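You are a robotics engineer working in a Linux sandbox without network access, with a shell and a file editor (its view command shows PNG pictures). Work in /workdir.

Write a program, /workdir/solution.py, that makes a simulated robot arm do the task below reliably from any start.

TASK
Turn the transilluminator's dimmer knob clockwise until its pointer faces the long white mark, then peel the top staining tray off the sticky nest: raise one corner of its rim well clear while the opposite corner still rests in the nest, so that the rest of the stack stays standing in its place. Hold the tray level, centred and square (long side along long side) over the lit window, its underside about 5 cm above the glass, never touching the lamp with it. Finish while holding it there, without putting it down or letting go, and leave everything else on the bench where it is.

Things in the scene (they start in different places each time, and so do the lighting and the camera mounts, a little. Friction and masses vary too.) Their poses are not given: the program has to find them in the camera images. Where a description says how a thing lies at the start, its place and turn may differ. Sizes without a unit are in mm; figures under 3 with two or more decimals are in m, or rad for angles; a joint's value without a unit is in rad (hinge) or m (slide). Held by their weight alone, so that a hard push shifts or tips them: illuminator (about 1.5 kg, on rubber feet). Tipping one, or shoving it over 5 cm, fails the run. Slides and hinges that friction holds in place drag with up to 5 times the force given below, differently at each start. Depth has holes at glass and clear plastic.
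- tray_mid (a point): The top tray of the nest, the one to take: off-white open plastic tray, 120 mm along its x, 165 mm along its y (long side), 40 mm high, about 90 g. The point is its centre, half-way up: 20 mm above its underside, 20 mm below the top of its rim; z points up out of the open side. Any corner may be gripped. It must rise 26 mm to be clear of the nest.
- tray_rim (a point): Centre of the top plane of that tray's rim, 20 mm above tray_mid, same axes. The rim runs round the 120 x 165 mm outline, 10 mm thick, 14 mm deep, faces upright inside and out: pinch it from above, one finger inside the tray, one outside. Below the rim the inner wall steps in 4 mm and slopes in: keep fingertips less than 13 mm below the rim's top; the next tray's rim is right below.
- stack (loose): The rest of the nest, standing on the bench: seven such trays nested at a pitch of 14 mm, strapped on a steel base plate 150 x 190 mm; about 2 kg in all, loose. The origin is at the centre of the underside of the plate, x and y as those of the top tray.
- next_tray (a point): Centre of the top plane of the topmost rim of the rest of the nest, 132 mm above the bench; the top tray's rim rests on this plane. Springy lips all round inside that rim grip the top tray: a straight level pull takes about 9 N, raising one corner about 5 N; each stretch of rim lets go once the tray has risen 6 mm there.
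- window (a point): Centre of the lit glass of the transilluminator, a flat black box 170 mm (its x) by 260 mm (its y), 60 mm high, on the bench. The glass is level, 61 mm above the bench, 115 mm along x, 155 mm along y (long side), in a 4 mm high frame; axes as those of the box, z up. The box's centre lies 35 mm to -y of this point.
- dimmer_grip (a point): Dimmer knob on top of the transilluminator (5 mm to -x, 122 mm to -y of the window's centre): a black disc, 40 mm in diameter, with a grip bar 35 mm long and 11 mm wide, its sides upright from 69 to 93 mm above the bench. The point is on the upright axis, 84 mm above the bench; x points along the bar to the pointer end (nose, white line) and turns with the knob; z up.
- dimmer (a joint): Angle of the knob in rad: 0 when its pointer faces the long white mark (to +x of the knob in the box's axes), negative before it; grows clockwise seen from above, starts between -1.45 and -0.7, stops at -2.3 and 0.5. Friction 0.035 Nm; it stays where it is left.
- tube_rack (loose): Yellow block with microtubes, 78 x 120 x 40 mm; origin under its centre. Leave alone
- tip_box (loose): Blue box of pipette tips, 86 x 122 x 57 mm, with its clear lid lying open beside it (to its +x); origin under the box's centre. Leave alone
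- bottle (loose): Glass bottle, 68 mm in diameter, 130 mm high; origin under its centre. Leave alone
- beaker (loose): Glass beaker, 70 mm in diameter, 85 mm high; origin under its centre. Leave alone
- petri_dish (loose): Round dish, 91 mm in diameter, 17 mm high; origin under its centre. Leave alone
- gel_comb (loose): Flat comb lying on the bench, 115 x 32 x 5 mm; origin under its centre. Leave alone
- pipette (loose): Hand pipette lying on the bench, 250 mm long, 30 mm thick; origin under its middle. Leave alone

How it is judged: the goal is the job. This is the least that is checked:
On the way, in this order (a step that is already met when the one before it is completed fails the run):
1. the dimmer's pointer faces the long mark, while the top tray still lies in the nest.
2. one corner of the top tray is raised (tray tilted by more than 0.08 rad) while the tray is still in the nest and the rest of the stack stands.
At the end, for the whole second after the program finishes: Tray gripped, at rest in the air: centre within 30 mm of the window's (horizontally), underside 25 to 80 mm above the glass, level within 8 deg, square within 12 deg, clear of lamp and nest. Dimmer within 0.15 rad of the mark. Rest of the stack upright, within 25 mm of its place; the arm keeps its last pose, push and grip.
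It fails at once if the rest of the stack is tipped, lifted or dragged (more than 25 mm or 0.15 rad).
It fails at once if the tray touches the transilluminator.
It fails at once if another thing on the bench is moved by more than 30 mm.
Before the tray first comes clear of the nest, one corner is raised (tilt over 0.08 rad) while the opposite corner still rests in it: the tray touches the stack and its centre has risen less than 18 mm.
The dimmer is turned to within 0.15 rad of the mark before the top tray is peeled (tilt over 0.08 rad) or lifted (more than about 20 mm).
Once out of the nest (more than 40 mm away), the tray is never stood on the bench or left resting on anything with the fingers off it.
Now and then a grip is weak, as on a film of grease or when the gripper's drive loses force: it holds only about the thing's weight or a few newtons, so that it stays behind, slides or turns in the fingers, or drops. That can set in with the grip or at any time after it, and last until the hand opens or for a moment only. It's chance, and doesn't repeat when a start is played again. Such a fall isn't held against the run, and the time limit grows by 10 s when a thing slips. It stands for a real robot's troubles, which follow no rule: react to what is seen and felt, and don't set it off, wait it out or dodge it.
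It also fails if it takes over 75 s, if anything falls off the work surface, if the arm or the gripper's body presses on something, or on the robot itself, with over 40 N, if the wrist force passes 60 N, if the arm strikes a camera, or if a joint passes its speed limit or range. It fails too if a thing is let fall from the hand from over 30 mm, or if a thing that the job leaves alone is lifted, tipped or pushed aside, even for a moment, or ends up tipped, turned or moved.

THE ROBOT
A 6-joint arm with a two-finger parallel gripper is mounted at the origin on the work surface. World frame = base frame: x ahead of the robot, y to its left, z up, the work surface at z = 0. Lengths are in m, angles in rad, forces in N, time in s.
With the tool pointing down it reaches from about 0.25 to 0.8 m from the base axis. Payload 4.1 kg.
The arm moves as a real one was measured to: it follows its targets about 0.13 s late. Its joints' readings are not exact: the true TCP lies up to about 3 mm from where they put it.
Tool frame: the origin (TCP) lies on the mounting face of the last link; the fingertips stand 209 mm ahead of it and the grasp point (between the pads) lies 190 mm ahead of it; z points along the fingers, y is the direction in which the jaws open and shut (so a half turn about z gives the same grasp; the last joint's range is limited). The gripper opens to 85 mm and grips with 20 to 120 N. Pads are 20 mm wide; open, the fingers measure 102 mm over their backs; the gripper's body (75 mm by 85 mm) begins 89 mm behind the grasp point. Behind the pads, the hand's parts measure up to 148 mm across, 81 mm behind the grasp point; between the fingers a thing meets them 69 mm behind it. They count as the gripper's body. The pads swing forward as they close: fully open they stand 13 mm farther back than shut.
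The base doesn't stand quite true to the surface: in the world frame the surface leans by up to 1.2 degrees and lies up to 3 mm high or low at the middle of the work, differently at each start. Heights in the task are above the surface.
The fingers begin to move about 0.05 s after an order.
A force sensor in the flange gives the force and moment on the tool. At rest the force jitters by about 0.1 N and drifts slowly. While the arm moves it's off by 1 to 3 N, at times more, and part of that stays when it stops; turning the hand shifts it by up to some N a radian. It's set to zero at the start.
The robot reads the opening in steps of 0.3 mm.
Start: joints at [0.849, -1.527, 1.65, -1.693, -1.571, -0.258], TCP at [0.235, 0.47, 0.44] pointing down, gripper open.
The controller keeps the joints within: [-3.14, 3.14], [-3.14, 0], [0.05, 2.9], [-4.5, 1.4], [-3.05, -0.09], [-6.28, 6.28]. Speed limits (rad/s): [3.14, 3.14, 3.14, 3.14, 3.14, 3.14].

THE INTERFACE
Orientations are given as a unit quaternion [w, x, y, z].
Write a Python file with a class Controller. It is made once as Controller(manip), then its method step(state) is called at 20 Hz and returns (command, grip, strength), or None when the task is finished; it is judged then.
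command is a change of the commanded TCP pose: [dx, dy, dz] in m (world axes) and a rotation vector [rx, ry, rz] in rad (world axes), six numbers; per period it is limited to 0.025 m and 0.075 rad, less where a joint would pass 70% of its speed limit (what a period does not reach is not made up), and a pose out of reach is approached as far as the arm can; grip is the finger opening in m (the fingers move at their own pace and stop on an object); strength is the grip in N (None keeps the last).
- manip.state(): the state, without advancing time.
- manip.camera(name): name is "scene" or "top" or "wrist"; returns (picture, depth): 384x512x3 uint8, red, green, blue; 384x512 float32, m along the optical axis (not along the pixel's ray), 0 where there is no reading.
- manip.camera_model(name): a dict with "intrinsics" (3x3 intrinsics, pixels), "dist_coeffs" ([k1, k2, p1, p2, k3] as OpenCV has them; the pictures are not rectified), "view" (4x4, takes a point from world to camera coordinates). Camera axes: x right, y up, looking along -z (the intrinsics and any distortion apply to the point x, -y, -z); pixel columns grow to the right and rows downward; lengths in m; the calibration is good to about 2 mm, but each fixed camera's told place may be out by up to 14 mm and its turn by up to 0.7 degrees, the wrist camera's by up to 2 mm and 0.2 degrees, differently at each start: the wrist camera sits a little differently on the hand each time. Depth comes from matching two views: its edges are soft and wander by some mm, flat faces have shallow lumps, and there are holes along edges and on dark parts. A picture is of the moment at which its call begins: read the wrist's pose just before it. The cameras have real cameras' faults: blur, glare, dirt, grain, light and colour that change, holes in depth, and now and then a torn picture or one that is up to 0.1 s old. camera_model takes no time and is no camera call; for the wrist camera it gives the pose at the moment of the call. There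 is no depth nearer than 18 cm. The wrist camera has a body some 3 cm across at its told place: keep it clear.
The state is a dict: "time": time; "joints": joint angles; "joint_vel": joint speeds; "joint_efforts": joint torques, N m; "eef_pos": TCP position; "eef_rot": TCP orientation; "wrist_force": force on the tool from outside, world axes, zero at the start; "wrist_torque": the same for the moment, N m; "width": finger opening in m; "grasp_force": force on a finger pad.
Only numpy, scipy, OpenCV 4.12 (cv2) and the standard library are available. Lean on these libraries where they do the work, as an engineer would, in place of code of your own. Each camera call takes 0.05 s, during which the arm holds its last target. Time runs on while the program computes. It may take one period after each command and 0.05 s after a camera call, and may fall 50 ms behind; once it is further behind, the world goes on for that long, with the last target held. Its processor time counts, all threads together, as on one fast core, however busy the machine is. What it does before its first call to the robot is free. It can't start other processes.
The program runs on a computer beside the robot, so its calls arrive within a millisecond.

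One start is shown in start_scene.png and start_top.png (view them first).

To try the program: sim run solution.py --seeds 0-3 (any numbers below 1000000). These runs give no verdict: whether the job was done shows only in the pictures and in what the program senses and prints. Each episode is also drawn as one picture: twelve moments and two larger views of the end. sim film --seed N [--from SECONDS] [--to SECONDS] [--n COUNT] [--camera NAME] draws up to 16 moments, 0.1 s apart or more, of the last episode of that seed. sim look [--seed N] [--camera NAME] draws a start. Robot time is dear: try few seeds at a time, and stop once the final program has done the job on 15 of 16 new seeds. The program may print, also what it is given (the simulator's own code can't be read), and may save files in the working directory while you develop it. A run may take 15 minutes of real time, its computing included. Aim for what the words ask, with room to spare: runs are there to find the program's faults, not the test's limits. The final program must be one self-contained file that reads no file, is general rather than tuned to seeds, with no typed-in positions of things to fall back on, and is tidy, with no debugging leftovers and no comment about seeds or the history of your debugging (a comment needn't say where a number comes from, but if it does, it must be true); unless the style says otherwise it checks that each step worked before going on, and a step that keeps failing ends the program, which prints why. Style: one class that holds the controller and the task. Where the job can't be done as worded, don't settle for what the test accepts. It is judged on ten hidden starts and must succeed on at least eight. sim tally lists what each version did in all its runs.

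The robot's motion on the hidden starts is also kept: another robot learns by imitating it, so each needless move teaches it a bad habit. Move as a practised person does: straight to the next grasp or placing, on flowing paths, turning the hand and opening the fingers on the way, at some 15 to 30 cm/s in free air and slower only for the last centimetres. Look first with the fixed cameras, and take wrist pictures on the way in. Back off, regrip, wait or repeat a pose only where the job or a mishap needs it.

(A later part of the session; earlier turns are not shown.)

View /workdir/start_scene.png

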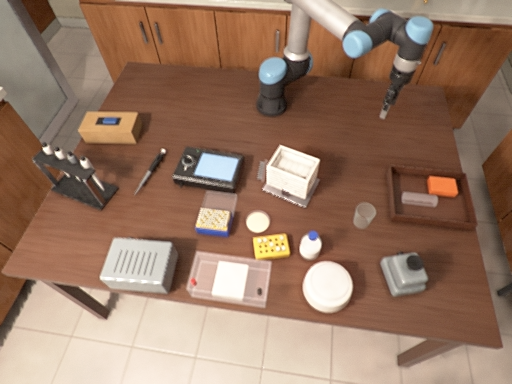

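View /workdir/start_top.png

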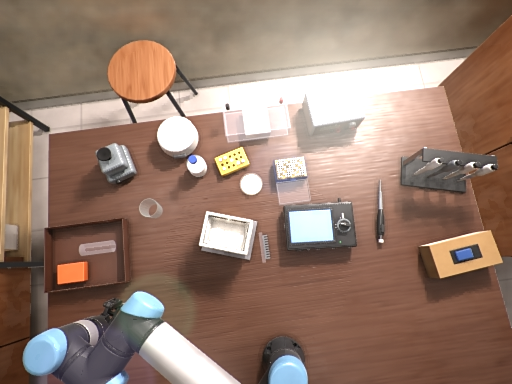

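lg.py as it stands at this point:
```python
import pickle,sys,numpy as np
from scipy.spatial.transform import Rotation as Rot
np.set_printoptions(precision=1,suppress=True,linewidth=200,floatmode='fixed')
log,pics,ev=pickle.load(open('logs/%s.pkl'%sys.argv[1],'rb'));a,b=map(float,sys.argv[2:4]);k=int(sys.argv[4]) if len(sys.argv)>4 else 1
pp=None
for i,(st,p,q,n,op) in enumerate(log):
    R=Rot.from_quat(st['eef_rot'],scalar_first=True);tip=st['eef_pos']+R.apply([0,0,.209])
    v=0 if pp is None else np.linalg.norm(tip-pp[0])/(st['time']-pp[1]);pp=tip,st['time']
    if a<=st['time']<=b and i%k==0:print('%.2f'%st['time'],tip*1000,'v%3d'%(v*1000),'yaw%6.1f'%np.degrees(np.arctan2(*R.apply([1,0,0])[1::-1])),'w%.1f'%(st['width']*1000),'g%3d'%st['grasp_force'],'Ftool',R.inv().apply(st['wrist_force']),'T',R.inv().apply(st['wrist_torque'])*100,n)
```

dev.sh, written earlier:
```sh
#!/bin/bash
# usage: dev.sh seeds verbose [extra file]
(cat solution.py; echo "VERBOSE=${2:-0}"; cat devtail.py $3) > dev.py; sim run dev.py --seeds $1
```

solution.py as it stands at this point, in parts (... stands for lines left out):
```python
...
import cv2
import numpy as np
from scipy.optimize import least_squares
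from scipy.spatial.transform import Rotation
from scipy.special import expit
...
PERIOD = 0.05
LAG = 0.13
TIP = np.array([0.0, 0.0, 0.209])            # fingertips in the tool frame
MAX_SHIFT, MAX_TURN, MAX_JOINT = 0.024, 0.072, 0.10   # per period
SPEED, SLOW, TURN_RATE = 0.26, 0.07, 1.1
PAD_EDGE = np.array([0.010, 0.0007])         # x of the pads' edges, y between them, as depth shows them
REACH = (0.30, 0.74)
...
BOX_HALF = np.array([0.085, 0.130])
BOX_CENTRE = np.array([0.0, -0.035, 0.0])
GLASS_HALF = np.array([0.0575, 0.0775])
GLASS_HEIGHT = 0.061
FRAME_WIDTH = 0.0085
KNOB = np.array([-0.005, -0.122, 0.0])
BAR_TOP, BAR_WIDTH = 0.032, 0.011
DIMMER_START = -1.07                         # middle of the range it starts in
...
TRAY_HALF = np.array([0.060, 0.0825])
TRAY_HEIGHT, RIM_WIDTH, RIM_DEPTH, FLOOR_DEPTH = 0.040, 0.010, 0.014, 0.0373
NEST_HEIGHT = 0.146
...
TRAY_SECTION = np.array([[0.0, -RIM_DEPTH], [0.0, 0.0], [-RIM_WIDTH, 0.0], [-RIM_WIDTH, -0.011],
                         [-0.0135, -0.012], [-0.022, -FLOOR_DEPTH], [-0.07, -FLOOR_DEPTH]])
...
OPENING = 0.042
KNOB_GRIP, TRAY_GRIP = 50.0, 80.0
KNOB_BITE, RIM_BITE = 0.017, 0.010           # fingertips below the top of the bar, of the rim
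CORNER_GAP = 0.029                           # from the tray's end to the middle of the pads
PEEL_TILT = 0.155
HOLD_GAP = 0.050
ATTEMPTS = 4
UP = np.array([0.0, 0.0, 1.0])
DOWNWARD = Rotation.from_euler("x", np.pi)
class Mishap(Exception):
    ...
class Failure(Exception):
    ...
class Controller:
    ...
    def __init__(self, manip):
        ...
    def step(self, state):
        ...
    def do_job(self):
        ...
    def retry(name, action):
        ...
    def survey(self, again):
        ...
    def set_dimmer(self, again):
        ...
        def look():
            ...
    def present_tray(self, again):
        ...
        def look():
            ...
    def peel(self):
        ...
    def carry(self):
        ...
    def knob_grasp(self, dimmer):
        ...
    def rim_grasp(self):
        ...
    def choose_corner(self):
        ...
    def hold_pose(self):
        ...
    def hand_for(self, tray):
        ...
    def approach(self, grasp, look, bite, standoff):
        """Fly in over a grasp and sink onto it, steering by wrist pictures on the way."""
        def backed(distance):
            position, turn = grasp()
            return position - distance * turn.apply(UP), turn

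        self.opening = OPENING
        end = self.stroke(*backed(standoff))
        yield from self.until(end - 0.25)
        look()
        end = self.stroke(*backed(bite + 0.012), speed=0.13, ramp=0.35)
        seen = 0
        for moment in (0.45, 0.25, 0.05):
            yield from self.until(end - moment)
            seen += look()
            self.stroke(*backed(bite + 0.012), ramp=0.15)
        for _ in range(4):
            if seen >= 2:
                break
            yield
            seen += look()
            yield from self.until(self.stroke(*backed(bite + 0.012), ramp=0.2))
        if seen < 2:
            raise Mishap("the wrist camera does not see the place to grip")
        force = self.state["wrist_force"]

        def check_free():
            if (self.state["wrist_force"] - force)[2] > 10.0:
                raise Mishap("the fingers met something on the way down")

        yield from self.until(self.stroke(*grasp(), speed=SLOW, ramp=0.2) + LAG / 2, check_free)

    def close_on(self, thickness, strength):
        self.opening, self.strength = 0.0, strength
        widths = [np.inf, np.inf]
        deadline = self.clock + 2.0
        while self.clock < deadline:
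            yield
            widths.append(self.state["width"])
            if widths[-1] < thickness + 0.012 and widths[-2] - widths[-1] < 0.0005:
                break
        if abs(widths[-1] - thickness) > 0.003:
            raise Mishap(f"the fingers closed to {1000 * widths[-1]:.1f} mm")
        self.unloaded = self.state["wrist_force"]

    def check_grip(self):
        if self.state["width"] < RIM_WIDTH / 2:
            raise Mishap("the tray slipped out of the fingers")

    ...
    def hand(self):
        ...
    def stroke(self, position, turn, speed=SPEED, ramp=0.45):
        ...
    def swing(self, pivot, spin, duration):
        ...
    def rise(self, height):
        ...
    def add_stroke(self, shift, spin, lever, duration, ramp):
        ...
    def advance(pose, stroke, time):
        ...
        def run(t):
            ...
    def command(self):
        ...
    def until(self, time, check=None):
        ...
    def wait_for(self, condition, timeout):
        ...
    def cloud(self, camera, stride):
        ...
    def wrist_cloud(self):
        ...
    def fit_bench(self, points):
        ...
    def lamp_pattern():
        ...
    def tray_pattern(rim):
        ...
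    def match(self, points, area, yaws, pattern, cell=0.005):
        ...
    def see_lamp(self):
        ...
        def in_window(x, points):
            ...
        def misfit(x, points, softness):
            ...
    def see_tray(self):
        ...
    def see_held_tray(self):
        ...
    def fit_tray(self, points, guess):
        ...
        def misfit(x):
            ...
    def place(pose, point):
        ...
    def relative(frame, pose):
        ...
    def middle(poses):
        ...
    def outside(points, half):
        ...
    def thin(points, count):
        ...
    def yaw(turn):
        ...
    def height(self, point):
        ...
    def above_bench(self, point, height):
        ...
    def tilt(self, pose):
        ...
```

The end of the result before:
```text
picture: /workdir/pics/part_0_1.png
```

```bash
cd /workdir; python3 - <<'E'
s=open('solution.py').read()
def rep(a,b):
    global s
    assert s.count(a)==1,a
    s=s.replace(a,b)
rep("if abs(widths[-1] - thickness) > 0.003:","if not EMPTY < widths[-1] < thickness + 0.001:")
rep('< RIM_WIDTH / 2:','< EMPTY:')
rep('REACH =','EMPTY = 0.002                                # a smaller opening means nothing is held\nREACH =')
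rep('''        yield from self.until(end - 0.25)
        look()
        end = self.stroke(*backed(bite + 0.012), speed=0.13, ramp=0.35)
        seen = 0
        for moment in (0.45, 0.25, 0.05):
            yield from self.until(end - moment)
            seen += look()
            self.stroke(*backed(bite + 0.012), ramp=0.15)
''','''        yield from self.until(end - 0.4)
        end = self.stroke(*backed(bite + 0.012), speed=0.12, ramp=0.4)
        seen = 0
        for moment in (0.6, 0.4, 0.2):
            yield from self.until(end - moment)
            seen += look()
            self.stroke(*backed(bite + 0.012), speed=0.1, ramp=0.25)
''')
open('solution.py','w').write(s)
E
./dev.sh 0-1 1; python3 lg.py 3553_357 1.8 20
```

```text
seed 0: ran (17.76 s, 0.21 s of it while the program computed)
  peaks (forces smoothed over 0.04 s; joint_speed as a share of its limit): {'wrist_N': 4.83, 'joint_speed': 0.35}
  printed:
    Done: the tray is held over the window.
    log 3626_70 camerr [-2.1  0.2  0. ] drift [-0.   0.  -0.1] w 3.4
    4.16 lamp [ 606.4 -312.8   55.2] 7.8 -58.0
    4.36 lamp [ 605.4 -311.7   59.6] 7.5 -56.2
    4.56 lamp [ 605.4 -311.5   51.7] 7.2 -57.3
    7.46 lamp [ 605.5 -311.2   59.8] 7.6 0.2
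    10.26 tray [443.2 345.9 152. ] h 145.5 [0.5 0.1 2.1] inhand [ 52.8 -67.8  68.7] [ -0.2   0.2 -93.5]
    10.46 tray [443.2 345.9 152. ] h 145.6 [0.3 0.1 1.7] inhand [ 51.3 -64.2  46.6] [ -0.3   0.1 -93.3]
    10.66 tray [439.6 345.  142.3] h 135.9 [0.4 0.3 0.5] inhand [ 52.3 -60.   33.9] [ -0.    0.1 -92. ]
    12.66 tray [441.4 348.4 167. ] h 160.5 [-6.6 -4.8  1.8] inhand [ 53.6 -55.   -9.5] [  0.1   0.2 -89.9]
    13.11 tray [440.9 348.8 186.9] h 180.4 [-3.9 -3.2  1.7] inhand [ 54.1 -55.5  -3.6] [ -1.   -0.7 -90. ]
    15.26 tray [565.9 -88.5 212.3] h 210.9 [ 0.5 -0.3  6.5] inhand [ 66.3 -57.1  -9.4] [ -0.2  -0.3 -90. ]
    16.46 tray [ 594.6 -191.1  150.9] h 150.6 [0.8 0.1 7.5] inhand [ 53.7 -55.1  -9.4] [ -0.   -0.1 -89.8]
seed 1: ran (13.02 s, 0.22 s of it while the program computed)
  peaks (forces smoothed over 0.04 s; joint_speed as a share of its limit): {'wrist_N': 8.87, 'joint_speed': 0.35}
  printed:
    Done: the tray is held over the window.
    log 3553_357 camerr [-2.2 -2.1  0. ] drift [-0.1 -0.  -0.1] w 3.4
    2.22 lamp [422.5 136.8  62.7] -2.9 -49.0
    2.42 lamp [422.4 136.8  62.8] -3.0 -45.3
    2.62 lamp [426.6 131.8  54.6] -5.7 -48.7
    5.37 lamp [421.3 137.5  63.1] -3.0 0.7
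    6.52 tray [631.5 -57.8 144.8] h 144.8 [ -1.   -0.  -74.9] inhand [65.3 78.9 69.2] [ -0.2  -0.1 -92.6]
    6.72 tray [631.5 -57.9 144.7] h 144.8 [ -1.   -0.1 -74.7] inhand [62.2 73.5 47.5] [ -0.2  -0.2 -92.2]
    6.92 tray [631.4 -57.8 145. ] h 145.1 [ -0.9   0.1 -74.9] inhand [55.9 59.7 24.1] [  0.    0.1 -90.7]
    8.92 tray [634.7 -59.5 159.5] h 159.6 [ -8.    5.1 -75. ] inhand [53.4 55.7 -9.4] [  0.   -0.  -89.8]
    9.37 tray [635.2 -59.7 179.4] h 179.5 [ -5.4   3.5 -75.1] inhand [54.  56.  -3.3] [ -1.1   0.9 -89.9]
    10.52 tray [520.6 145.8 212. ] h 210.9 [ -0.6   0.8 -29.6] inhand [45.8 70.1 -9.3] [ -0.3   0.3 -92.9]
    11.72 tray [434.8 258.5 152.3] h 150.2 [-0.2  0.8 -3.9] inhand [53.7 55.7 -9.3] [ -0.3   0.3 -89.9]
seed 0 drawn, picture: /workdir/pics/film_23_0.png
seed 1 drawn, picture: /workdir/pics/film_23_1.png
2 run
1.82 [384.8 196.7 190.0] v251 yaw  56.4 w42.1 g  0 Ftool [ 0.1 -0.5 -0.5] T [-6.2 -0.0 -0.6] set_dimmer/approach/until
1.87 [390.4 186.5 188.2] v236 yaw  56.1 w42.1 g  0 Ftool [-0.0 -0.2 -1.7] T [-11.4  -3.3  -0.5] set_dimmer/approach/until
1.92 [395.3 177.3 186.2] v211 yaw  55.9 w42.1 g  0 Ftool [-0.4  0.2 -0.8] T [-14.0  -4.3  -1.6] set_dimmer/approach/until
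1.97 [399.4 169.7 183.7] v180 yaw  55.7 w42.1 g  0 Ftool [ 0.4 -0.4 -0.7] T [-13.9  -6.5  -2.8] set_dimmer/approach/until
2.02 [402.6 163.7 180.6] v148 yaw  55.5 w42.1 g  0 Ftool [-0.4  0.0 -0.1] T [-12.3  -6.6  -1.2] set_dimmer/approach/until
2.07 [404.8 159.5 176.8] v122 yaw  55.4 w42.1 g  0 Ftool [-0.9  0.1 -0.2] T [-12.7  -5.4   1.0] set_dimmer/approach/until
2.12 [406.2 156.9 172.1] v109 yaw  55.3 w42.1 g  0 Ftool [-0.7  0.2 -0.4] T [-10.8  -2.6  -0.7] set_dimmer/approach/until
2.17 [406.9 155.4 166.9] v109 yaw  55.3 w42.1 g  0 Ftool [ 0.2 -0.0  0.2] T [-6.2 -3.4 -0.5] set_dimmer/approach/until
2.27 [407.1 154.4 157.0] v 99 yaw  55.3 w42.1 g  0 Ftool [-0.1 -0.2 -1.4] T [ 2.0 -0.2  0.5] set_dimmer/approach/until
2.32 [407.7 154.0 151.6] v109 yaw  55.1 w42.1 g  0 Ftool [ 0.5 -0.5 -1.5] T [ 2.2  3.5 -1.3] set_dimmer/approach/until
2.37 [408.4 153.0 144.7] v140 yaw  54.6 w42.1 g  0 Ftool [ 0.2 -0.6 -0.2] T [ 5.7  2.4 -0.8] set_dimmer/approach/until
2.47 [411.0 149.8 133.2] v121 yaw  52.9 w42.1 g  0 Ftool [-0.8 -1.3 -0.6] T [14.2  0.8 -1.7] set_dimmer/approach/until
2.52 [413.7 147.3 128.0] v127 yaw  51.2 w42.1 g  0 Ftool [-0.3 -1.1 -1.9] T [ 4.2  4.6 -0.7] set_dimmer/approach/until
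2.57 [416.8 143.9 121.8] v154 yaw  48.9 w42.1 g  0 Ftool [-0.4 -0.1  1.0] T [-5.5  0.5  0.7] set_dimmer/approach/until
2.67 [420.8 139.1 112.9] v108 yaw  45.7 w42.1 g  0 Ftool [-0.9 -0.1 -0.4] T [-8.9  2.5 -0.4] set_dimmer/approach/until
2.72 [421.7 138.1 110.1] v 63 yaw  45.1 w42.1 g  0 Ftool [-0.6 -0.1 -0.3] T [-7.4  1.5 -1.2] set_dimmer/approach/until
2.77 [421.7 137.5 107.0] v 62 yaw  44.9 w42.1 g  0 Ftool [-1.1 -0.7 -0.7] T [-3.7  2.4 -0.4] set_dimmer/approach/until
2.82 [421.4 137.2 103.9] v 62 yaw  44.8 w42.1 g  0 Ftool [-1.3 -0.5 -0.8] T [-2.0  0.8  0.5] set_dimmer/approach/until
2.87 [421.2 137.1 100.7] v 65 yaw  44.8 w42.1 g  0 Ftool [-0.7 -0.8 -0.7] T [-0.2  1.1 -1.3] set_dimmer/approach/until
2.92 [421.1 137.1  97.3] v 67 yaw  44.8 w42.1 g  0 Ftool [-1.3 -0.5 -0.1] T [-2.0  0.8 -1.3] set_dimmer/approach/until
2.97 [421.0 137.1  93.8] v 69 yaw  44.8 w42.1 g  0 Ftool [-1.1 -0.8 -0.7] T [-1.4  1.9 -0.6] set_dimmer/approach/until
3.02 [420.9 137.0  90.4] v 69 yaw  44.8 w42.1 g  0 Ftool [-0.6 -0.3 -0.6] T [-1.4  2.5  0.8] set_dimmer/approach/until
3.07 [420.8 137.0  86.9] v 69 yaw  44.8 w42.1 g  0 Ftool [-1.2 -0.8 -0.5] T [-0.7  1.6 -1.0] set_dimmer/approach/until
3.12 [420.7 137.0  83.7] v 64 yaw  44.8 w42.1 g  0 Ftool [-0.4  0.0 -0.1] T [-1.3  2.6  0.2] set_dimmer/approach/until
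3.17 [420.6 137.0  81.1] v 52 yaw  44.8 w42.1 g  0 Ftool [-1.1 -0.4  0.1] T [-0.4  0.7 -1.2] set_dimmer/approach/until
3.22 [420.6 137.0  79.5] v 32 yaw  44.8 w42.1 g  0 Ftool [-0.5 -0.3 -0.2] T [-2.4  2.4 -0.5] set_dimmer/approach/until
3.27 [420.6 137.0  78.5] v 19 yaw  44.8 w42.1 g  0 Ftool [-0.8 -0.4  0.1] T [-1.0  2.0  0.8] set_dimmer/close_on
3.32 [420.6 137.0  78.1] v  8 yaw  44.8 w42.1 g  0 Ftool [-0.9 -0.7 -0.3] T [-1.2  1.2 -0.1] set_dimmer/close_on
3.37 [420.6 137.0  77.9] v  3 yaw  44.8 w36.1 g  0 Ftool [-1.0 -0.8 -0.5] T [-1.4  1.2 -0.2] set_dimmer/close_on
3.42 [420.6 137.0  77.8] v  1 yaw  44.8 w28.6 g  0 Ftool [-0.6 -0.8 -0.5] T [-1.8  2.1 -0.4] set_dimmer/close_on
3.47 [420.7 137.0  77.8] v  0 yaw  44.8 w21.2 g  0 Ftool [-0.9 -0.6 -0.6] T [-1.7  0.6 -0.7] set_dimmer/close_on
3.52 [420.7 137.0  77.8] v  0 yaw  44.8 w13.7 g  2 Ftool [-1.3  3.1 -0.8] T [-149.2   -6.2   -5.8] set_dimmer/close_on
3.57 [420.9 136.7  78.0] v  8 yaw  44.8 w7.2 g 53 Ftool [ -5.4  -0.3 -10.6] T [  13.9 -138.0   -8.1] set_dimmer/close_on
3.62 [420.9 136.7  78.1] v  1 yaw  44.8 w7.2 g 52 Ftool [-3.6  0.5 -6.1] T [ -19.1 -100.6   -6.3] set_dimmer/until
3.67 [420.9 136.7  78.1] v  0 yaw  44.8 w7.2 g 52 Ftool [-3.7  0.4 -6.0] T [-19.7 -97.7  -7.5] set_dimmer/until
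3.72 [420.9 136.7  78.1] v  0 yaw  44.8 w7.2 g 52 Ftool [-3.9  0.5 -6.0] T [-20.1 -98.1  -6.2] set_dimmer/until
3.77 [420.9 136.7  78.1] v  0 yaw  44.7 w7.2 g 52 Ftool [-3.6 -0.1 -5.4] T [-19.9 -97.2  -9.4] set_dimmer/until
3.82 [420.9 136.7  78.1] v  0 yaw  44.2 w7.2 g 52 Ftool [-3.5  0.4 -5.6] T [-16.4 -97.8  -9.4] set_dimmer/until
3.87 [420.9 136.7  78.1] v  0 yaw  43.3 w7.2 g 52 Ftool [-4.3 -0.1 -6.1] T [-16.1 -96.0 -10.1] set_dimmer/until
3.92 [420.9 136.8  78.1] v  0 yaw  41.9 w7.2 g 52 Ftool [-4.3 -0.4 -6.3] T [ -8.3 -96.5  -9.2] set_dimmer/until
3.97 [420.8 136.8  78.1] v  0 yaw  39.8 w7.2 g 52 Ftool [-4.6 -0.3 -5.9] T [ -1.1 -98.4  -9.5] set_dimmer/until
4.02 [420.8 136.8  78.1] v  0 yaw  37.3 w7.2 g 52 Ftool [-4.7 -0.9 -6.7] T [  4.4 -99.3  -9.1] set_dimmer/until
4.07 [420.8 136.8  78.1] v  0 yaw  34.5 w7.2 g 52 Ftool [-4.0 -1.2 -7.1] T [  14.4 -100.3   -9.2] set_dimmer/until
4.12 [420.8 136.9  78.1] v  0 yaw  31.5 w7.2 g 52 Ftool [-5.1 -0.4 -7.9] T [  21.2 -101.7   -8.6] set_dimmer/until
4.17 [420.8 136.9  78.1] v  0 yaw  28.4 w7.2 g 52 Ftool [-5.7 -1.5 -7.4] T [  28.3 -102.8   -8.8] set_dimmer/until
4.22 [420.7 137.0  78.1] v  0 yaw  25.3 w7.2 g 52 Ftool [-6.2 -1.2 -7.4] T [  36.0 -104.3   -7.9] set_dimmer/until
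4.27 [420.7 137.0  78.1] v  0 yaw  22.2 w7.2 g 52 Ftool [-5.8 -1.6 -7.9] T [  43.5 -104.2   -8.4] set_dimmer/until
4.32 [420.7 137.1  78.1] v  0 yaw  19.0 w7.2 g 52 Ftool [-6.0 -1.6 -7.8] T [  51.5 -104.6   -8.0] set_dimmer/until
4.37 [420.7 137.1  78.1] v  1 yaw  15.9 w7.2 g 52 Ftool [-6.4 -1.6 -8.7] T [  58.0 -107.2   -8.1] set_dimmer/until
4.42 [420.7 137.2  78.1] v  1 yaw  12.8 w7.2 g 52 Ftool [-6.8 -1.6 -8.0] T [  64.8 -108.8   -6.8] set_dimmer/until
4.47 [420.7 137.2  78.1] v  0 yaw   9.6 w7.2 g 52 Ftool [-7.1 -2.5 -7.6] T [  73.4 -111.4   -7.4] set_dimmer/until
4.52 [420.7 137.2  78.1] v  0 yaw   6.5 w7.2 g 52 Ftool [-6.9 -2.8 -7.9] T [  80.2 -112.6   -8.4] set_dimmer/until
4.57 [420.7 137.3  78.1] v  0 yaw   3.7 w7.2 g 52 Ftool [-6.9 -2.7 -7.8] T [  86.5 -113.3   -8.7] set_dimmer/until
4.62 [420.7 137.3  78.1] v  0 yaw   1.2 w7.2 g 52 Ftool [-7.7 -2.5 -7.8] T [  89.7 -114.8   -7.3] set_dimmer/until
4.67 [420.7 137.4  78.1] v  0 yaw  -0.7 w7.2 g 52 Ftool [-7.7 -2.8 -7.2] T [  93.8 -114.7   -7.0] set_dimmer/until
4.72 [420.7 137.4  78.1] v  0 yaw  -2.1 w7.2 g 52 Ftool [-7.9 -3.0 -7.4] T [  97.3 -116.4   -5.6] set_dimmer/until
4.77 [420.7 137.4  78.1] v  0 yaw  -3.0 w7.2 g 52 Ftool [-8.0 -3.3 -7.8] T [  96.8 -116.9   -6.3] set_dimmer/until
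4.82 [420.7 137.4  78.1] v  0 yaw  -3.4 w7.2 g 52 Ftool [-7.7 -3.2 -7.6] T [  97.8 -116.3   -4.8] set_dimmer/until
4.87 [420.7 137.4  78.1] v  0 yaw  -3.6 w7.2 g 52 Ftool [-7.5 -2.7 -7.9] T [  96.7 -116.9   -4.8] set_dimmer/wait_for
4.92 [420.7 137.4  78.1] v  0 yaw  -3.7 w7.2 g 52 Ftool [-7.8 -2.7 -7.7] T [  97.4 -117.1   -5.5] set_dimmer/wait_for
4.97 [420.6 137.3  77.9] v  3 yaw  -3.8 w13.2 g  0 Ftool [-4.1  1.1 -0.2] T [-2.9  1.6  4.4] set_dimmer/wait_for
5.02 [420.6 137.1  77.8] v  4 yaw  -3.8 w20.6 g  0 Ftool [-4.1  0.6 -0.5] T [-1.0 -0.1  2.0] set_dimmer/until
5.07 [420.7 137.0  77.8] v  1 yaw  -3.8 w28.1 g  0 Ftool [-4.1  0.7 -0.6] T [-1.0  0.5  2.8] set_dimmer/until
5.12 [420.6 137.0  77.8] v  0 yaw  -3.9 w35.6 g  0 Ftool [-3.9  0.3 -0.6] T [-0.5  0.6  1.8] set_dimmer/until
5.17 [420.6 137.0  78.2] v  6 yaw  -3.9 w41.5 g  0 Ftool [-4.2  0.1 -0.2] T [-0.2  2.9  2.1] set_dimmer/until
5.22 [420.5 137.0  79.2] v 21 yaw  -3.9 w42.1 g  0 Ftool [-4.0 -0.3  0.5] T [-0.5  0.9  1.4] set_dimmer/until
5.27 [420.5 137.0  81.5] v 46 yaw  -3.9 w42.1 g  0 Ftool [-4.2 -0.2  1.5] T [ 0.1 -1.6  2.4] set_dimmer/until
5.32 [420.4 137.0  85.5] v 79 yaw  -3.9 w42.1 g  0 Ftool [-4.3  0.1  0.7] T [ 0.7 -0.4  0.9] present_tray/approach/until
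5.42 [420.8 137.0  96.7] v111 yaw  -3.9 w42.1 g  0 Ftool [-3.9  0.4  3.3] T [1.2 2.1 2.7] present_tray/approach/until
5.47 [420.5 136.7 105.5] v177 yaw  -3.8 w42.1 g  0 Ftool [-5.0 -0.1  2.6] T [  4.2 -10.3   2.3] present_tray/approach/until
5.52 [421.7 135.9 118.4] v258 yaw  -3.7 w42.1 g  0 Ftool [-4.4 -0.5 -0.3] T [ 7.3 -5.4  2.1] present_tray/approach/until
5.57 [423.6 134.2 131.7] v272 yaw  -3.4 w42.1 g  0 Ftool [-3.2 -1.1 -0.4] T [ 9.5 -8.3  2.4] present_tray/approach/until
5.62 [426.5 131.2 144.9] v276 yaw  -2.9 w42.1 g  0 Ftool [-5.4 -1.0  0.3] T [  9.5 -11.4   4.3] present_tray/approach/until
5.67 [430.5 126.8 158.0] v287 yaw  -2.2 w42.1 g  0 Ftool [-4.8  0.0  0.5] T [  9.4 -11.0   3.5] present_tray/approach/until
5.72 [435.9 120.9 170.9] v303 yaw  -1.3 w42.1 g  0 Ftool [-5.7 -0.8  1.1] T [ 10.6 -11.3   2.6] present_tray/approach/until
5.77 [442.6 113.7 183.2] v315 yaw  -0.2 w42.1 g  0 Ftool [-5.0 -1.0  0.2] T [ 8.0 -7.1  3.1] present_tray/approach/until
5.82 [450.1 105.4 194.7] v321 yaw   1.1 w42.1 g  0 Ftool [-4.9 -0.9  0.2] T [ 4.5 -4.9  1.8] present_tray/approach/until
5.87 [458.3  96.4 204.7] v314 yaw   2.5 w42.1 g  0 Ftool [-3.8 -0.7 -0.6] T [ 3.1 -1.3  1.7] present_tray/approach/until
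5.92 [466.7  87.0 212.8] v299 yaw   4.0 w42.1 g  0 Ftool [-5.0 -0.8 -0.4] T [ 1.9 -2.2  1.9] present_tray/approach/until
5.97 [475.3  77.5 219.0] v283 yaw   5.4 w42.1 g  0 Ftool [-5.1 -0.5 -0.6] T [ 1.5 -2.3  0.9] present_tray/approach/until
6.02 [483.9  67.9 223.1] v270 yaw   6.9 w42.1 g  0 Ftool [-3.5 -1.3 -0.4] T [ 0.2 -0.9 -0.9] present_tray/approach/until
6.07 [492.5  58.3 225.5] v262 yaw   8.4 w42.1 g  0 Ftool [-3.3  0.1 -1.4] T [ 0.2 -1.7  0.9] present_tray/approach/until
6.12 [501.1  48.7 226.7] v259 yaw   9.9 w42.1 g  0 Ftool [-3.4 -0.8 -0.5] T [-0.5 -0.9  2.1] present_tray/approach/until
6.17 [509.7  39.1 227.2] v256 yaw  11.3 w42.1 g  0 Ftool [-3.3  0.3 -0.3] T [-2.8  2.7  1.1] present_tray/approach/until
6.22 [517.9  29.9 227.3] v248 yaw  12.8 w42.1 g  0 Ftool [-2.9 -0.9 -1.1] T [-6.5  3.7  0.8] present_tray/approach/until
6.27 [525.6  21.3 227.1] v230 yaw  14.1 w42.1 g  0 Ftool [-3.2 -0.1 -0.6] T [-9.2  4.6  0.3] present_tray/approach/until
6.32 [532.3  13.8 226.4] v202 yaw  15.2 w42.1 g  0 Ftool [-3.0 -0.2  0.0] T [-12.2   5.9  -1.0] present_tray/approach/until
6.37 [537.8   7.6 224.9] v167 yaw  16.2 w42.1 g  0 Ftool [-2.8  0.4  0.3] T [-13.3   6.0   0.8] present_tray/approach/until
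6.42 [542.0   2.9 222.6] v133 yaw  16.9 w42.1 g  0 Ftool [-2.3 -0.1 -0.7] T [-13.3   5.0  -0.9] present_tray/approach/until
6.47 [544.8  -0.3 219.3] v108 yaw  17.4 w42.1 g  0 Ftool [-2.4  0.4 -0.1] T [-12.2   5.5   1.5] present_tray/approach/until
6.57 [547.1  -3.3 211.5] v 85 yaw  17.8 w42.1 g  0 Ftool [-2.8 -0.9 -1.0] T [-2.5 -1.9 -0.1] present_tray/approach/until
6.62 [548.1  -4.0 206.5] v103 yaw  17.9 w42.1 g  0 Ftool [-3.0 -1.0 -1.2] T [1.0 1.9 0.9] present_tray/approach/until
6.67 [549.1  -5.0 199.8] v136 yaw  17.7 w42.1 g  0 Ftool [-3.8 -0.7 -1.1] T [ 4.5 -4.0  2.1] present_tray/approach/until
6.77 [552.3  -7.8 188.3] v122 yaw  17.2 w42.1 g  0 Ftool [-3.8 -1.2 -1.2] T [11.3 -8.7 -0.0] present_tray/approach/until
6.82 [555.5 -10.1 182.8] v135 yaw  16.8 w42.1 g  0 Ftool [-3.2 -1.4  0.3] T [ 4.7 -0.1  0.2] present_tray/approach/until
6.87 [559.0 -13.1 176.1] v163 yaw  16.3 w42.1 g  0 Ftool [-2.1 -0.6  0.4] T [-4.7  5.3 -0.2] present_tray/approach/until
6.97 [563.4 -17.0 166.1] v115 yaw  15.6 w42.1 g  0 Ftool [-2.8 -0.4 -0.6] T [-5.7  3.5  0.3] present_tray/approach/until
7.02 [564.5 -17.9 162.6] v 74 yaw  15.4 w42.1 g  0 Ftool [-2.7  0.3 -0.5] T [-4.6  4.9  0.0] present_tray/approach/until
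7.07 [565.1 -18.3 159.0] v 73 yaw  15.3 w42.1 g  0 Ftool [-3.1  0.4 -0.4] T [-1.9  3.2  2.8] present_tray/approach/until
7.12 [565.4 -18.5 155.5] v 71 yaw  15.2 w42.1 g  0 Ftool [-3.5 -1.2 -0.9] T [-1.8  2.5  1.0] present_tray/approach/until
7.17 [565.5 -18.7 152.0] v 70 yaw  15.2 w42.1 g  0 Ftool [-3.1 -0.9  0.2] T [-0.7  1.0  0.8] present_tray/approach/until
7.22 [565.5 -18.7 148.5] v 69 yaw  15.2 w42.1 g  0 Ftool [-2.7 -0.7 -0.4] T [-1.9  1.9  1.9] present_tray/approach/until
7.27 [565.5 -18.8 145.0] v 68 yaw  15.2 w42.1 g  0 Ftool [-3.1  0.2 -0.3] T [-0.7  1.9  2.3] present_tray/approach/until
7.32 [565.4 -18.8 141.8] v 64 yaw  15.2 w42.1 g  0 Ftool [-3.3 -0.0 -0.6] T [-0.5  1.7 -0.1] present_tray/approach/until
7.37 [565.3 -18.8 139.2] v 52 yaw  15.2 w42.1 g  0 Ftool [-3.3 -0.0 -0.6] T [-1.4  1.0  2.1] present_tray/approach/until
7.42 [565.3 -18.8 137.5] v 33 yaw  15.2 w42.1 g  0 Ftool [-3.6 -0.3  0.2] T [-0.6  0.9  0.5] present_tray/approach/until
7.47 [565.2 -18.8 136.6] v 18 yaw  15.2 w42.1 g  0 Ftool [-3.3 -0.4 -0.2] T [ 0.8 -0.4  0.9] present_tray/close_on
7.52 [565.2 -18.8 136.2] v  8 yaw  15.2 w42.1 g  0 Ftool [-3.5 -0.7 -0.6] T [-0.2  1.7 -0.6] present_tray/close_on
7.57 [565.3 -18.8 136.0] v  3 yaw  15.2 w36.1 g  0 Ftool [-3.6 -0.7 -0.3] T [-0.1  0.8  0.3] present_tray/close_on
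7.62 [565.3 -18.8 135.9] v  1 yaw  15.2 w28.6 g  0 Ftool [-3.4 -0.9 -0.2] T [0.5 1.5 1.7] present_tray/close_on
7.67 [565.3 -18.8 135.9] v  0 yaw  15.2 w21.2 g  0 Ftool [-3.2 -0.4 -0.4] T [-0.7  1.2 -1.3] present_tray/close_on
7.72 [565.3 -18.8 135.9] v  0 yaw  15.2 w13.7 g  0 Ftool [-3.1 -0.6 -0.7] T [-0.1  2.2  0.1] present_tray/close_on
7.77 [565.3 -18.7 136.0] v  3 yaw  15.2 w6.7 g 39 Ftool [-6.6 -3.1 -8.3] T [  84.5 -101.7   -0.0] present_tray/close_on
7.82 [565.3 -18.6 136.2] v  4 yaw  15.2 w3.4 g 79 Ftool [-5.5 -2.8 -6.6] T [ 72.5 -76.2  -0.8] present_tray/close_on
7.87 [565.3 -18.6 136.2] v  0 yaw  15.2 w3.4 g 79 Ftool [-5.5 -2.8 -6.5] T [ 72.9 -77.3   0.1] present_tray/peel/until
7.92 [565.3 -18.6 136.2] v  0 yaw  15.2 w3.4 g 79 Ftool [-5.6 -2.8 -6.1] T [ 72.1 -73.8  -2.5] present_tray/peel/until
7.97 [565.3 -18.6 136.2] v  0 yaw  15.2 w3.4 g 79 Ftool [-4.8 -2.4 -5.4] T [ 64.1 -60.9  -1.2] present_tray/peel/until
8.02 [565.2 -18.6 136.3] v  1 yaw  15.2 w3.4 g 79 Ftool [-3.8 -1.9 -2.2] T [ 44.5 -26.5   0.4] present_tray/peel/until
8.07 [565.2 -18.6 136.4] v  2 yaw  15.2 w3.4 g 78 Ftool [-2.5 -1.5  1.2] T [16.1 25.1 -1.8] present_tray/peel/until
8.12 [565.2 -18.6 137.0] v 11 yaw  15.2 w3.4 g 78 Ftool [-2.6 -1.2  1.2] T [20.0 27.1 -0.8] present_tray/peel/until
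8.17 [565.3 -18.6 138.0] v 21 yaw  15.2 w3.4 g 78 Ftool [-2.2 -1.0  2.0] T [20.6 25.0  1.6] present_tray/peel/until
8.22 [565.3 -18.6 139.5] v 29 yaw  15.2 w3.4 g 78 Ftool [-2.5 -1.8  3.3] T [24.7 17.9 -0.7] present_tray/peel/until
8.27 [565.4 -18.7 141.1] v 32 yaw  15.2 w3.4 g 78 Ftool [-4.0 -1.5  1.9] T [39.1 -3.9  1.9] present_tray/peel/until
8.32 [565.5 -18.7 143.0] v 37 yaw  15.2 w3.4 g 78 Ftool [-5.2 -2.4  1.3] T [ 64.3 -49.0   1.6] present_tray/peel/until
8.37 [565.6 -18.8 144.9] v 38 yaw  15.2 w3.4 g 78 Ftool [-6.1 -1.5  0.3] T [ 24.8 -68.4   0.1] present_tray/peel/until
8.42 [565.8 -18.9 146.9] v 39 yaw  15.2 w3.4 g 79 Ftool [-5.5 -2.0  0.9] T [ 38.0 -74.6  -0.6] present_tray/peel/until
8.47 [566.0 -18.9 148.8] v 39 yaw  15.3 w3.4 g 78 Ftool [-5.6 -1.8  0.9] T [ 36.7 -69.4  -1.1] present_tray/peel/until
8.52 [566.2 -19.0 150.8] v 39 yaw  15.3 w3.4 g 78 Ftool [-5.1 -2.4  1.0] T [ 45.6 -42.8   0.4] present_tray/peel/until
8.57 [566.5 -19.0 152.8] v 40 yaw  15.3 w3.4 g 78 Ftool [-4.7 -1.7  1.4] T [ 39.1 -40.0  -0.2] present_tray/peel/until
8.62 [566.8 -19.1 154.7] v 39 yaw  15.3 w3.4 g 78 Ftool [-4.5 -2.2  1.7] T [ 36.9 -36.3   0.4] present_tray/peel/until
8.67 [567.1 -19.2 156.7] v 39 yaw  15.4 w3.4 g 78 Ftool [-4.8 -1.8  1.3] T [ 34.3 -33.9   1.3] present_tray/peel/until
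8.72 [567.4 -19.3 158.5] v 37 yaw  15.4 w3.4 g 78 Ftool [-4.5 -1.9  1.6] T [ 35.3 -32.7  -1.3] present_tray/peel/until
8.77 [567.7 -19.4 160.1] v 32 yaw  15.4 w3.4 g 78 Ftool [-3.6 -1.7  1.1] T [ 34.5 -31.1  -1.7] present_tray/peel/until
8.82 [567.9 -19.4 161.4] v 26 yaw  15.5 w3.4 g 78 Ftool [-4.6 -1.2  0.8] T [ 34.5 -30.4  -2.3] present_tray/peel/until
8.87 [568.1 -19.5 162.2] v 16 yaw  15.5 w3.4 g 79 Ftool [-4.7 -1.7  0.7] T [ 33.0 -26.8  -0.9] present_tray/carry/until
8.97 [568.2 -19.5 162.9] v  7 yaw  15.5 w3.4 g 79 Ftool [-4.0 -1.4  1.5] T [ 27.5 -18.1  -2.8] present_tray/carry/until
9.02 [568.2 -19.5 163.2] v  5 yaw  15.5 w3.4 g 78 Ftool [-3.5 -0.8  2.1] T [17.4 -9.9 -0.8] present_tray/carry/until
9.07 [568.2 -19.5 163.8] v 11 yaw  15.5 w3.4 g 78 Ftool [-3.2 -0.9  2.4] T [ 22.4 -11.1  -2.7] present_tray/carry/until
9.12 [568.1 -19.5 164.9] v 22 yaw  15.5 w3.4 g 78 Ftool [-3.8 -0.7  2.8] T [ 34.8 -25.2  -1.9] present_tray/carry/until
9.17 [568.2 -19.6 167.0] v 40 yaw  15.4 w3.4 g 78 Ftool [-2.3  0.4  2.4] T [-13.7  22.1   0.7] present_tray/carry/until
9.22 [568.4 -19.6 170.0] v 59 yaw  15.3 w3.4 g 78 Ftool [-2.1  0.0  1.9] T [-12.3  19.0   0.1] present_tray/carry/until
9.27 [568.4 -19.6 173.7] v 75 yaw  15.2 w3.4 g 78 Ftool [-2.2 -0.3  2.8] T [-8.8 13.6  0.8] present_tray/carry/until
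9.32 [568.5 -19.5 178.2] v 88 yaw  15.1 w3.4 g 78 Ftool [-2.5 -0.2  1.8] T [-6.2 10.9  1.6] present_tray/carry/until
9.42 [568.6 -19.4 186.5] v 83 yaw  15.0 w3.4 g 78 Ftool [-2.4 -0.1  2.0] T [-3.0  8.6  1.8] present_tray/carry/until
9.47 [568.4 -19.2 190.3] v 75 yaw  15.0 w3.4 g 78 Ftool [-2.5 -0.0  2.2] T [-4.6  2.7  1.9] present_tray/carry/until
9.52 [568.1 -18.7 194.5] v 85 yaw  15.1 w3.4 g 78 Ftool [-3.2 -0.5  0.6] T [-2.8 -2.3  0.4] present_tray/carry/until
9.57 [567.2 -17.6 197.7] v 70 yaw  15.4 w3.4 g 78 Ftool [-2.7  0.3  0.4] T [-2.6 -4.6  0.6] present_tray/carry/until
9.62 [565.6 -15.7 199.8] v 64 yaw  16.0 w3.4 g 78 Ftool [-2.9  0.1  0.3] T [-5.2 -2.9  1.6] present_tray/carry/until
9.67 [563.2 -12.8 201.0] v 78 yaw  16.8 w3.4 g 78 Ftool [-2.2  0.9  1.1] T [-6.9 -2.4  1.2] present_tray/carry/until
9.72 [559.8  -8.8 201.5] v105 yaw  18.1 w3.4 g 78 Ftool [-2.6  0.8  0.5] T [-8.4 -1.3  1.1] present_tray/carry/until
9.77 [555.4  -3.5 201.8] v137 yaw  19.7 w3.4 g 78 Ftool [-2.6  0.8  0.0] T [-7.5  0.5  2.4] present_tray/carry/until
9.82 [549.9   2.9 201.9] v168 yaw  21.7 w3.4 g 78 Ftool [-1.4  1.1  0.3] T [-6.6 -1.9  1.2] present_tray/carry/until
9.87 [543.6  10.5 202.1] v196 yaw  24.1 w3.4 g 78 Ftool [-1.7  0.8  0.6] T [-4.7 -3.0  2.0] present_tray/carry/until
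9.92 [536.5  19.0 202.2] v221 yaw  26.7 w3.4 g 78 Ftool [-2.0  0.3  1.3] T [-2.8 -3.7  0.2] present_tray/carry/until
9.97 [528.8  28.1 202.3] v239 yaw  29.5 w3.4 g 78 Ftool [-2.2 -0.2  1.9] T [ 0.2 -4.8  0.2] present_tray/carry/until
10.02 [520.8  37.7 202.5] v249 yaw  32.5 w3.4 g 78 Ftool [-1.4 -0.7  1.3] T [ 2.5 -4.7  0.5] present_tray/carry/until
10.07 [512.6  47.5 202.6] v255 yaw  35.5 w3.4 g 78 Ftool [-1.0  0.5  1.1] T [ 3.9 -5.5  0.5] present_tray/carry/until
10.12 [504.2  57.3 202.7] v258 yaw  38.6 w3.4 g 78 Ftool [-1.2  0.2  0.5] T [ 4.5 -5.2  0.5] present_tray/carry/until
10.17 [495.9  67.2 202.8] v259 yaw  41.7 w3.4 g 78 Ftool [-0.7 -0.6 -0.2] T [ 3.1 -4.2 -0.5] present_tray/carry/until
10.22 [487.5  77.2 202.9] v259 yaw  44.8 w3.4 g 78 Ftool [-1.2  0.8  0.1] T [ 5.2 -6.1  1.3] present_tray/carry/until
10.27 [479.1  87.1 203.0] v260 yaw  47.9 w3.4 g 78 Ftool [-0.8  1.2  0.2] T [ 4.1 -5.0  1.2] present_tray/carry/until
10.32 [470.7  97.0 203.1] v259 yaw  51.0 w3.4 g 78 Ftool [-1.0  1.2  0.6] T [ 4.2 -5.5  0.4] present_tray/carry/until
10.37 [462.3 106.9 203.2] v259 yaw  54.1 w3.4 g 78 Ftool [-0.5  0.6  0.3] T [ 3.6 -4.4  1.6] present_tray/carry/until
10.42 [453.9 116.9 203.3] v260 yaw  57.2 w3.4 g 78 Ftool [-0.0 -0.2  1.4] T [ 4.9 -3.5 -0.0] present_tray/carry/until
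10.47 [445.5 126.8 203.4] v259 yaw  60.3 w3.4 g 78 Ftool [-0.0  0.5  1.0] T [ 3.8 -4.2  0.2] present_tray/carry/until
10.57 [431.2 143.6 203.7] v221 yaw  65.5 w3.4 g 78 Ftool [-0.1  1.1  1.7] T [ -5.8 -12.8   1.1] present_tray/carry/until
10.62 [424.8 151.2 203.6] v198 yaw  67.9 w3.4 g 78 Ftool [-0.4  2.9  1.0] T [-23.2 -19.2   2.8] present_tray/carry/until
10.67 [416.4 161.3 203.1] v262 yaw  71.1 w3.4 g 78 Ftool [0.5 0.3 0.5] T [-0.7 -5.8  1.5] present_tray/carry/until
10.72 [407.4 172.0 202.2] v280 yaw  74.4 w3.4 g 78 Ftool [ 0.8 -0.3 -0.1] T [17.5  5.5  0.3] present_tray/carry/until
10.77 [399.4 181.4 200.4] v249 yaw  77.3 w3.4 g 78 Ftool [ 2.0 -1.1  0.6] T [19.4  8.1 -0.9] present_tray/carry/until
10.82 [392.8 189.1 197.7] v210 yaw  79.7 w3.4 g 78 Ftool [ 2.7 -0.8  0.4] T [18.2  8.1  0.5] present_tray/carry/until
10.87 [387.5 195.3 194.1] v178 yaw  81.7 w3.4 g 78 Ftool [ 1.6 -0.6  0.1] T [15.5  5.8 -0.4] present_tray/carry/until
10.92 [383.4 200.1 189.6] v155 yaw  83.2 w3.4 g 78 Ftool [2.4 0.8 0.2] T [14.9  5.9 -0.4] present_tray/carry/until
10.97 [380.3 203.6 184.4] v139 yaw  84.3 w3.4 g 78 Ftool [ 2.4  0.7 -0.7] T [13.0  5.7  2.1] present_tray/carry/until
11.02 [378.2 206.0 178.8] v129 yaw  85.0 w3.4 g 78 Ftool [2.0 0.6 0.4] T [11.3  3.3 -0.5] present_tray/carry/until
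11.07 [376.9 207.4 172.9] v123 yaw  85.5 w3.4 g 78 Ftool [1.6 0.3 0.3] T [8.8 0.4 0.2] present_tray/carry/until
11.12 [376.1 208.2 167.1] v117 yaw  85.8 w3.4 g 78 Ftool [1.6 1.2 0.6] T [ 8.0 -1.3 -0.1] present_tray/carry/until
11.17 [375.8 208.6 161.6] v111 yaw  85.9 w3.4 g 78 Ftool [1.3 1.3 0.4] T [ 4.6 -2.3  1.5] present_tray/carry/until
11.22 [375.5 208.8 156.6] v100 yaw  85.9 w3.4 g 78 Ftool [1.6 1.0 0.8] T [ 4.7 -3.7  1.4] present_tray/carry/until
11.27 [375.4 208.8 152.3] v 85 yaw  86.0 w3.4 g 78 Ftool [1.5 1.3 1.3] T [ 4.7 -4.2  1.6] present_tray/carry/until
11.32 [375.4 208.8 148.9] v 67 yaw  86.0 w3.4 g 78 Ftool [2.6 1.3 0.6] T [ 5.1 -4.0  1.1] present_tray/carry/until
11.37 [375.3 208.8 146.5] v 47 yaw  86.0 w3.4 g 78 Ftool [1.8 1.8 0.6] T [ 3.2 -2.9  1.2] present_tray/carry/until
11.42 [375.4 208.9 145.0] v 30 yaw  86.0 w3.4 g 78 Ftool [1.5 1.4 1.0] T [ 2.1 -3.4  1.3] present_tray/carry/until
11.47 [375.3 208.8 144.1] v 18 yaw  86.0 w3.4 g 78 Ftool [1.3 1.7 0.8] T [ 3.4 -4.4  3.4] present_tray/carry/until
11.52 [375.3 208.9 143.6] v  8 yaw  86.0 w3.4 g 78 Ftool [1.2 1.6 0.5] T [ 2.6 -5.8  2.4] present_tray/carry/until
11.57 [375.4 208.9 143.4] v  3 yaw  86.0 w3.4 g 78 Ftool [1.3 1.4 1.0] T [ 3.1 -4.9  2.2] present_tray/carry/until
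11.62 [375.4 208.9 143.4] v  1 yaw  86.0 w3.4 g 78 Ftool [1.5 1.1 0.8] T [ 4.3 -4.2  1.4] present_tray/carry/until
11.67 [375.4 208.9 143.3] v  0 yaw  86.0 w3.4 g 78 Ftool [1.1 1.4 0.9] T [ 3.0 -5.2  2.1]
```

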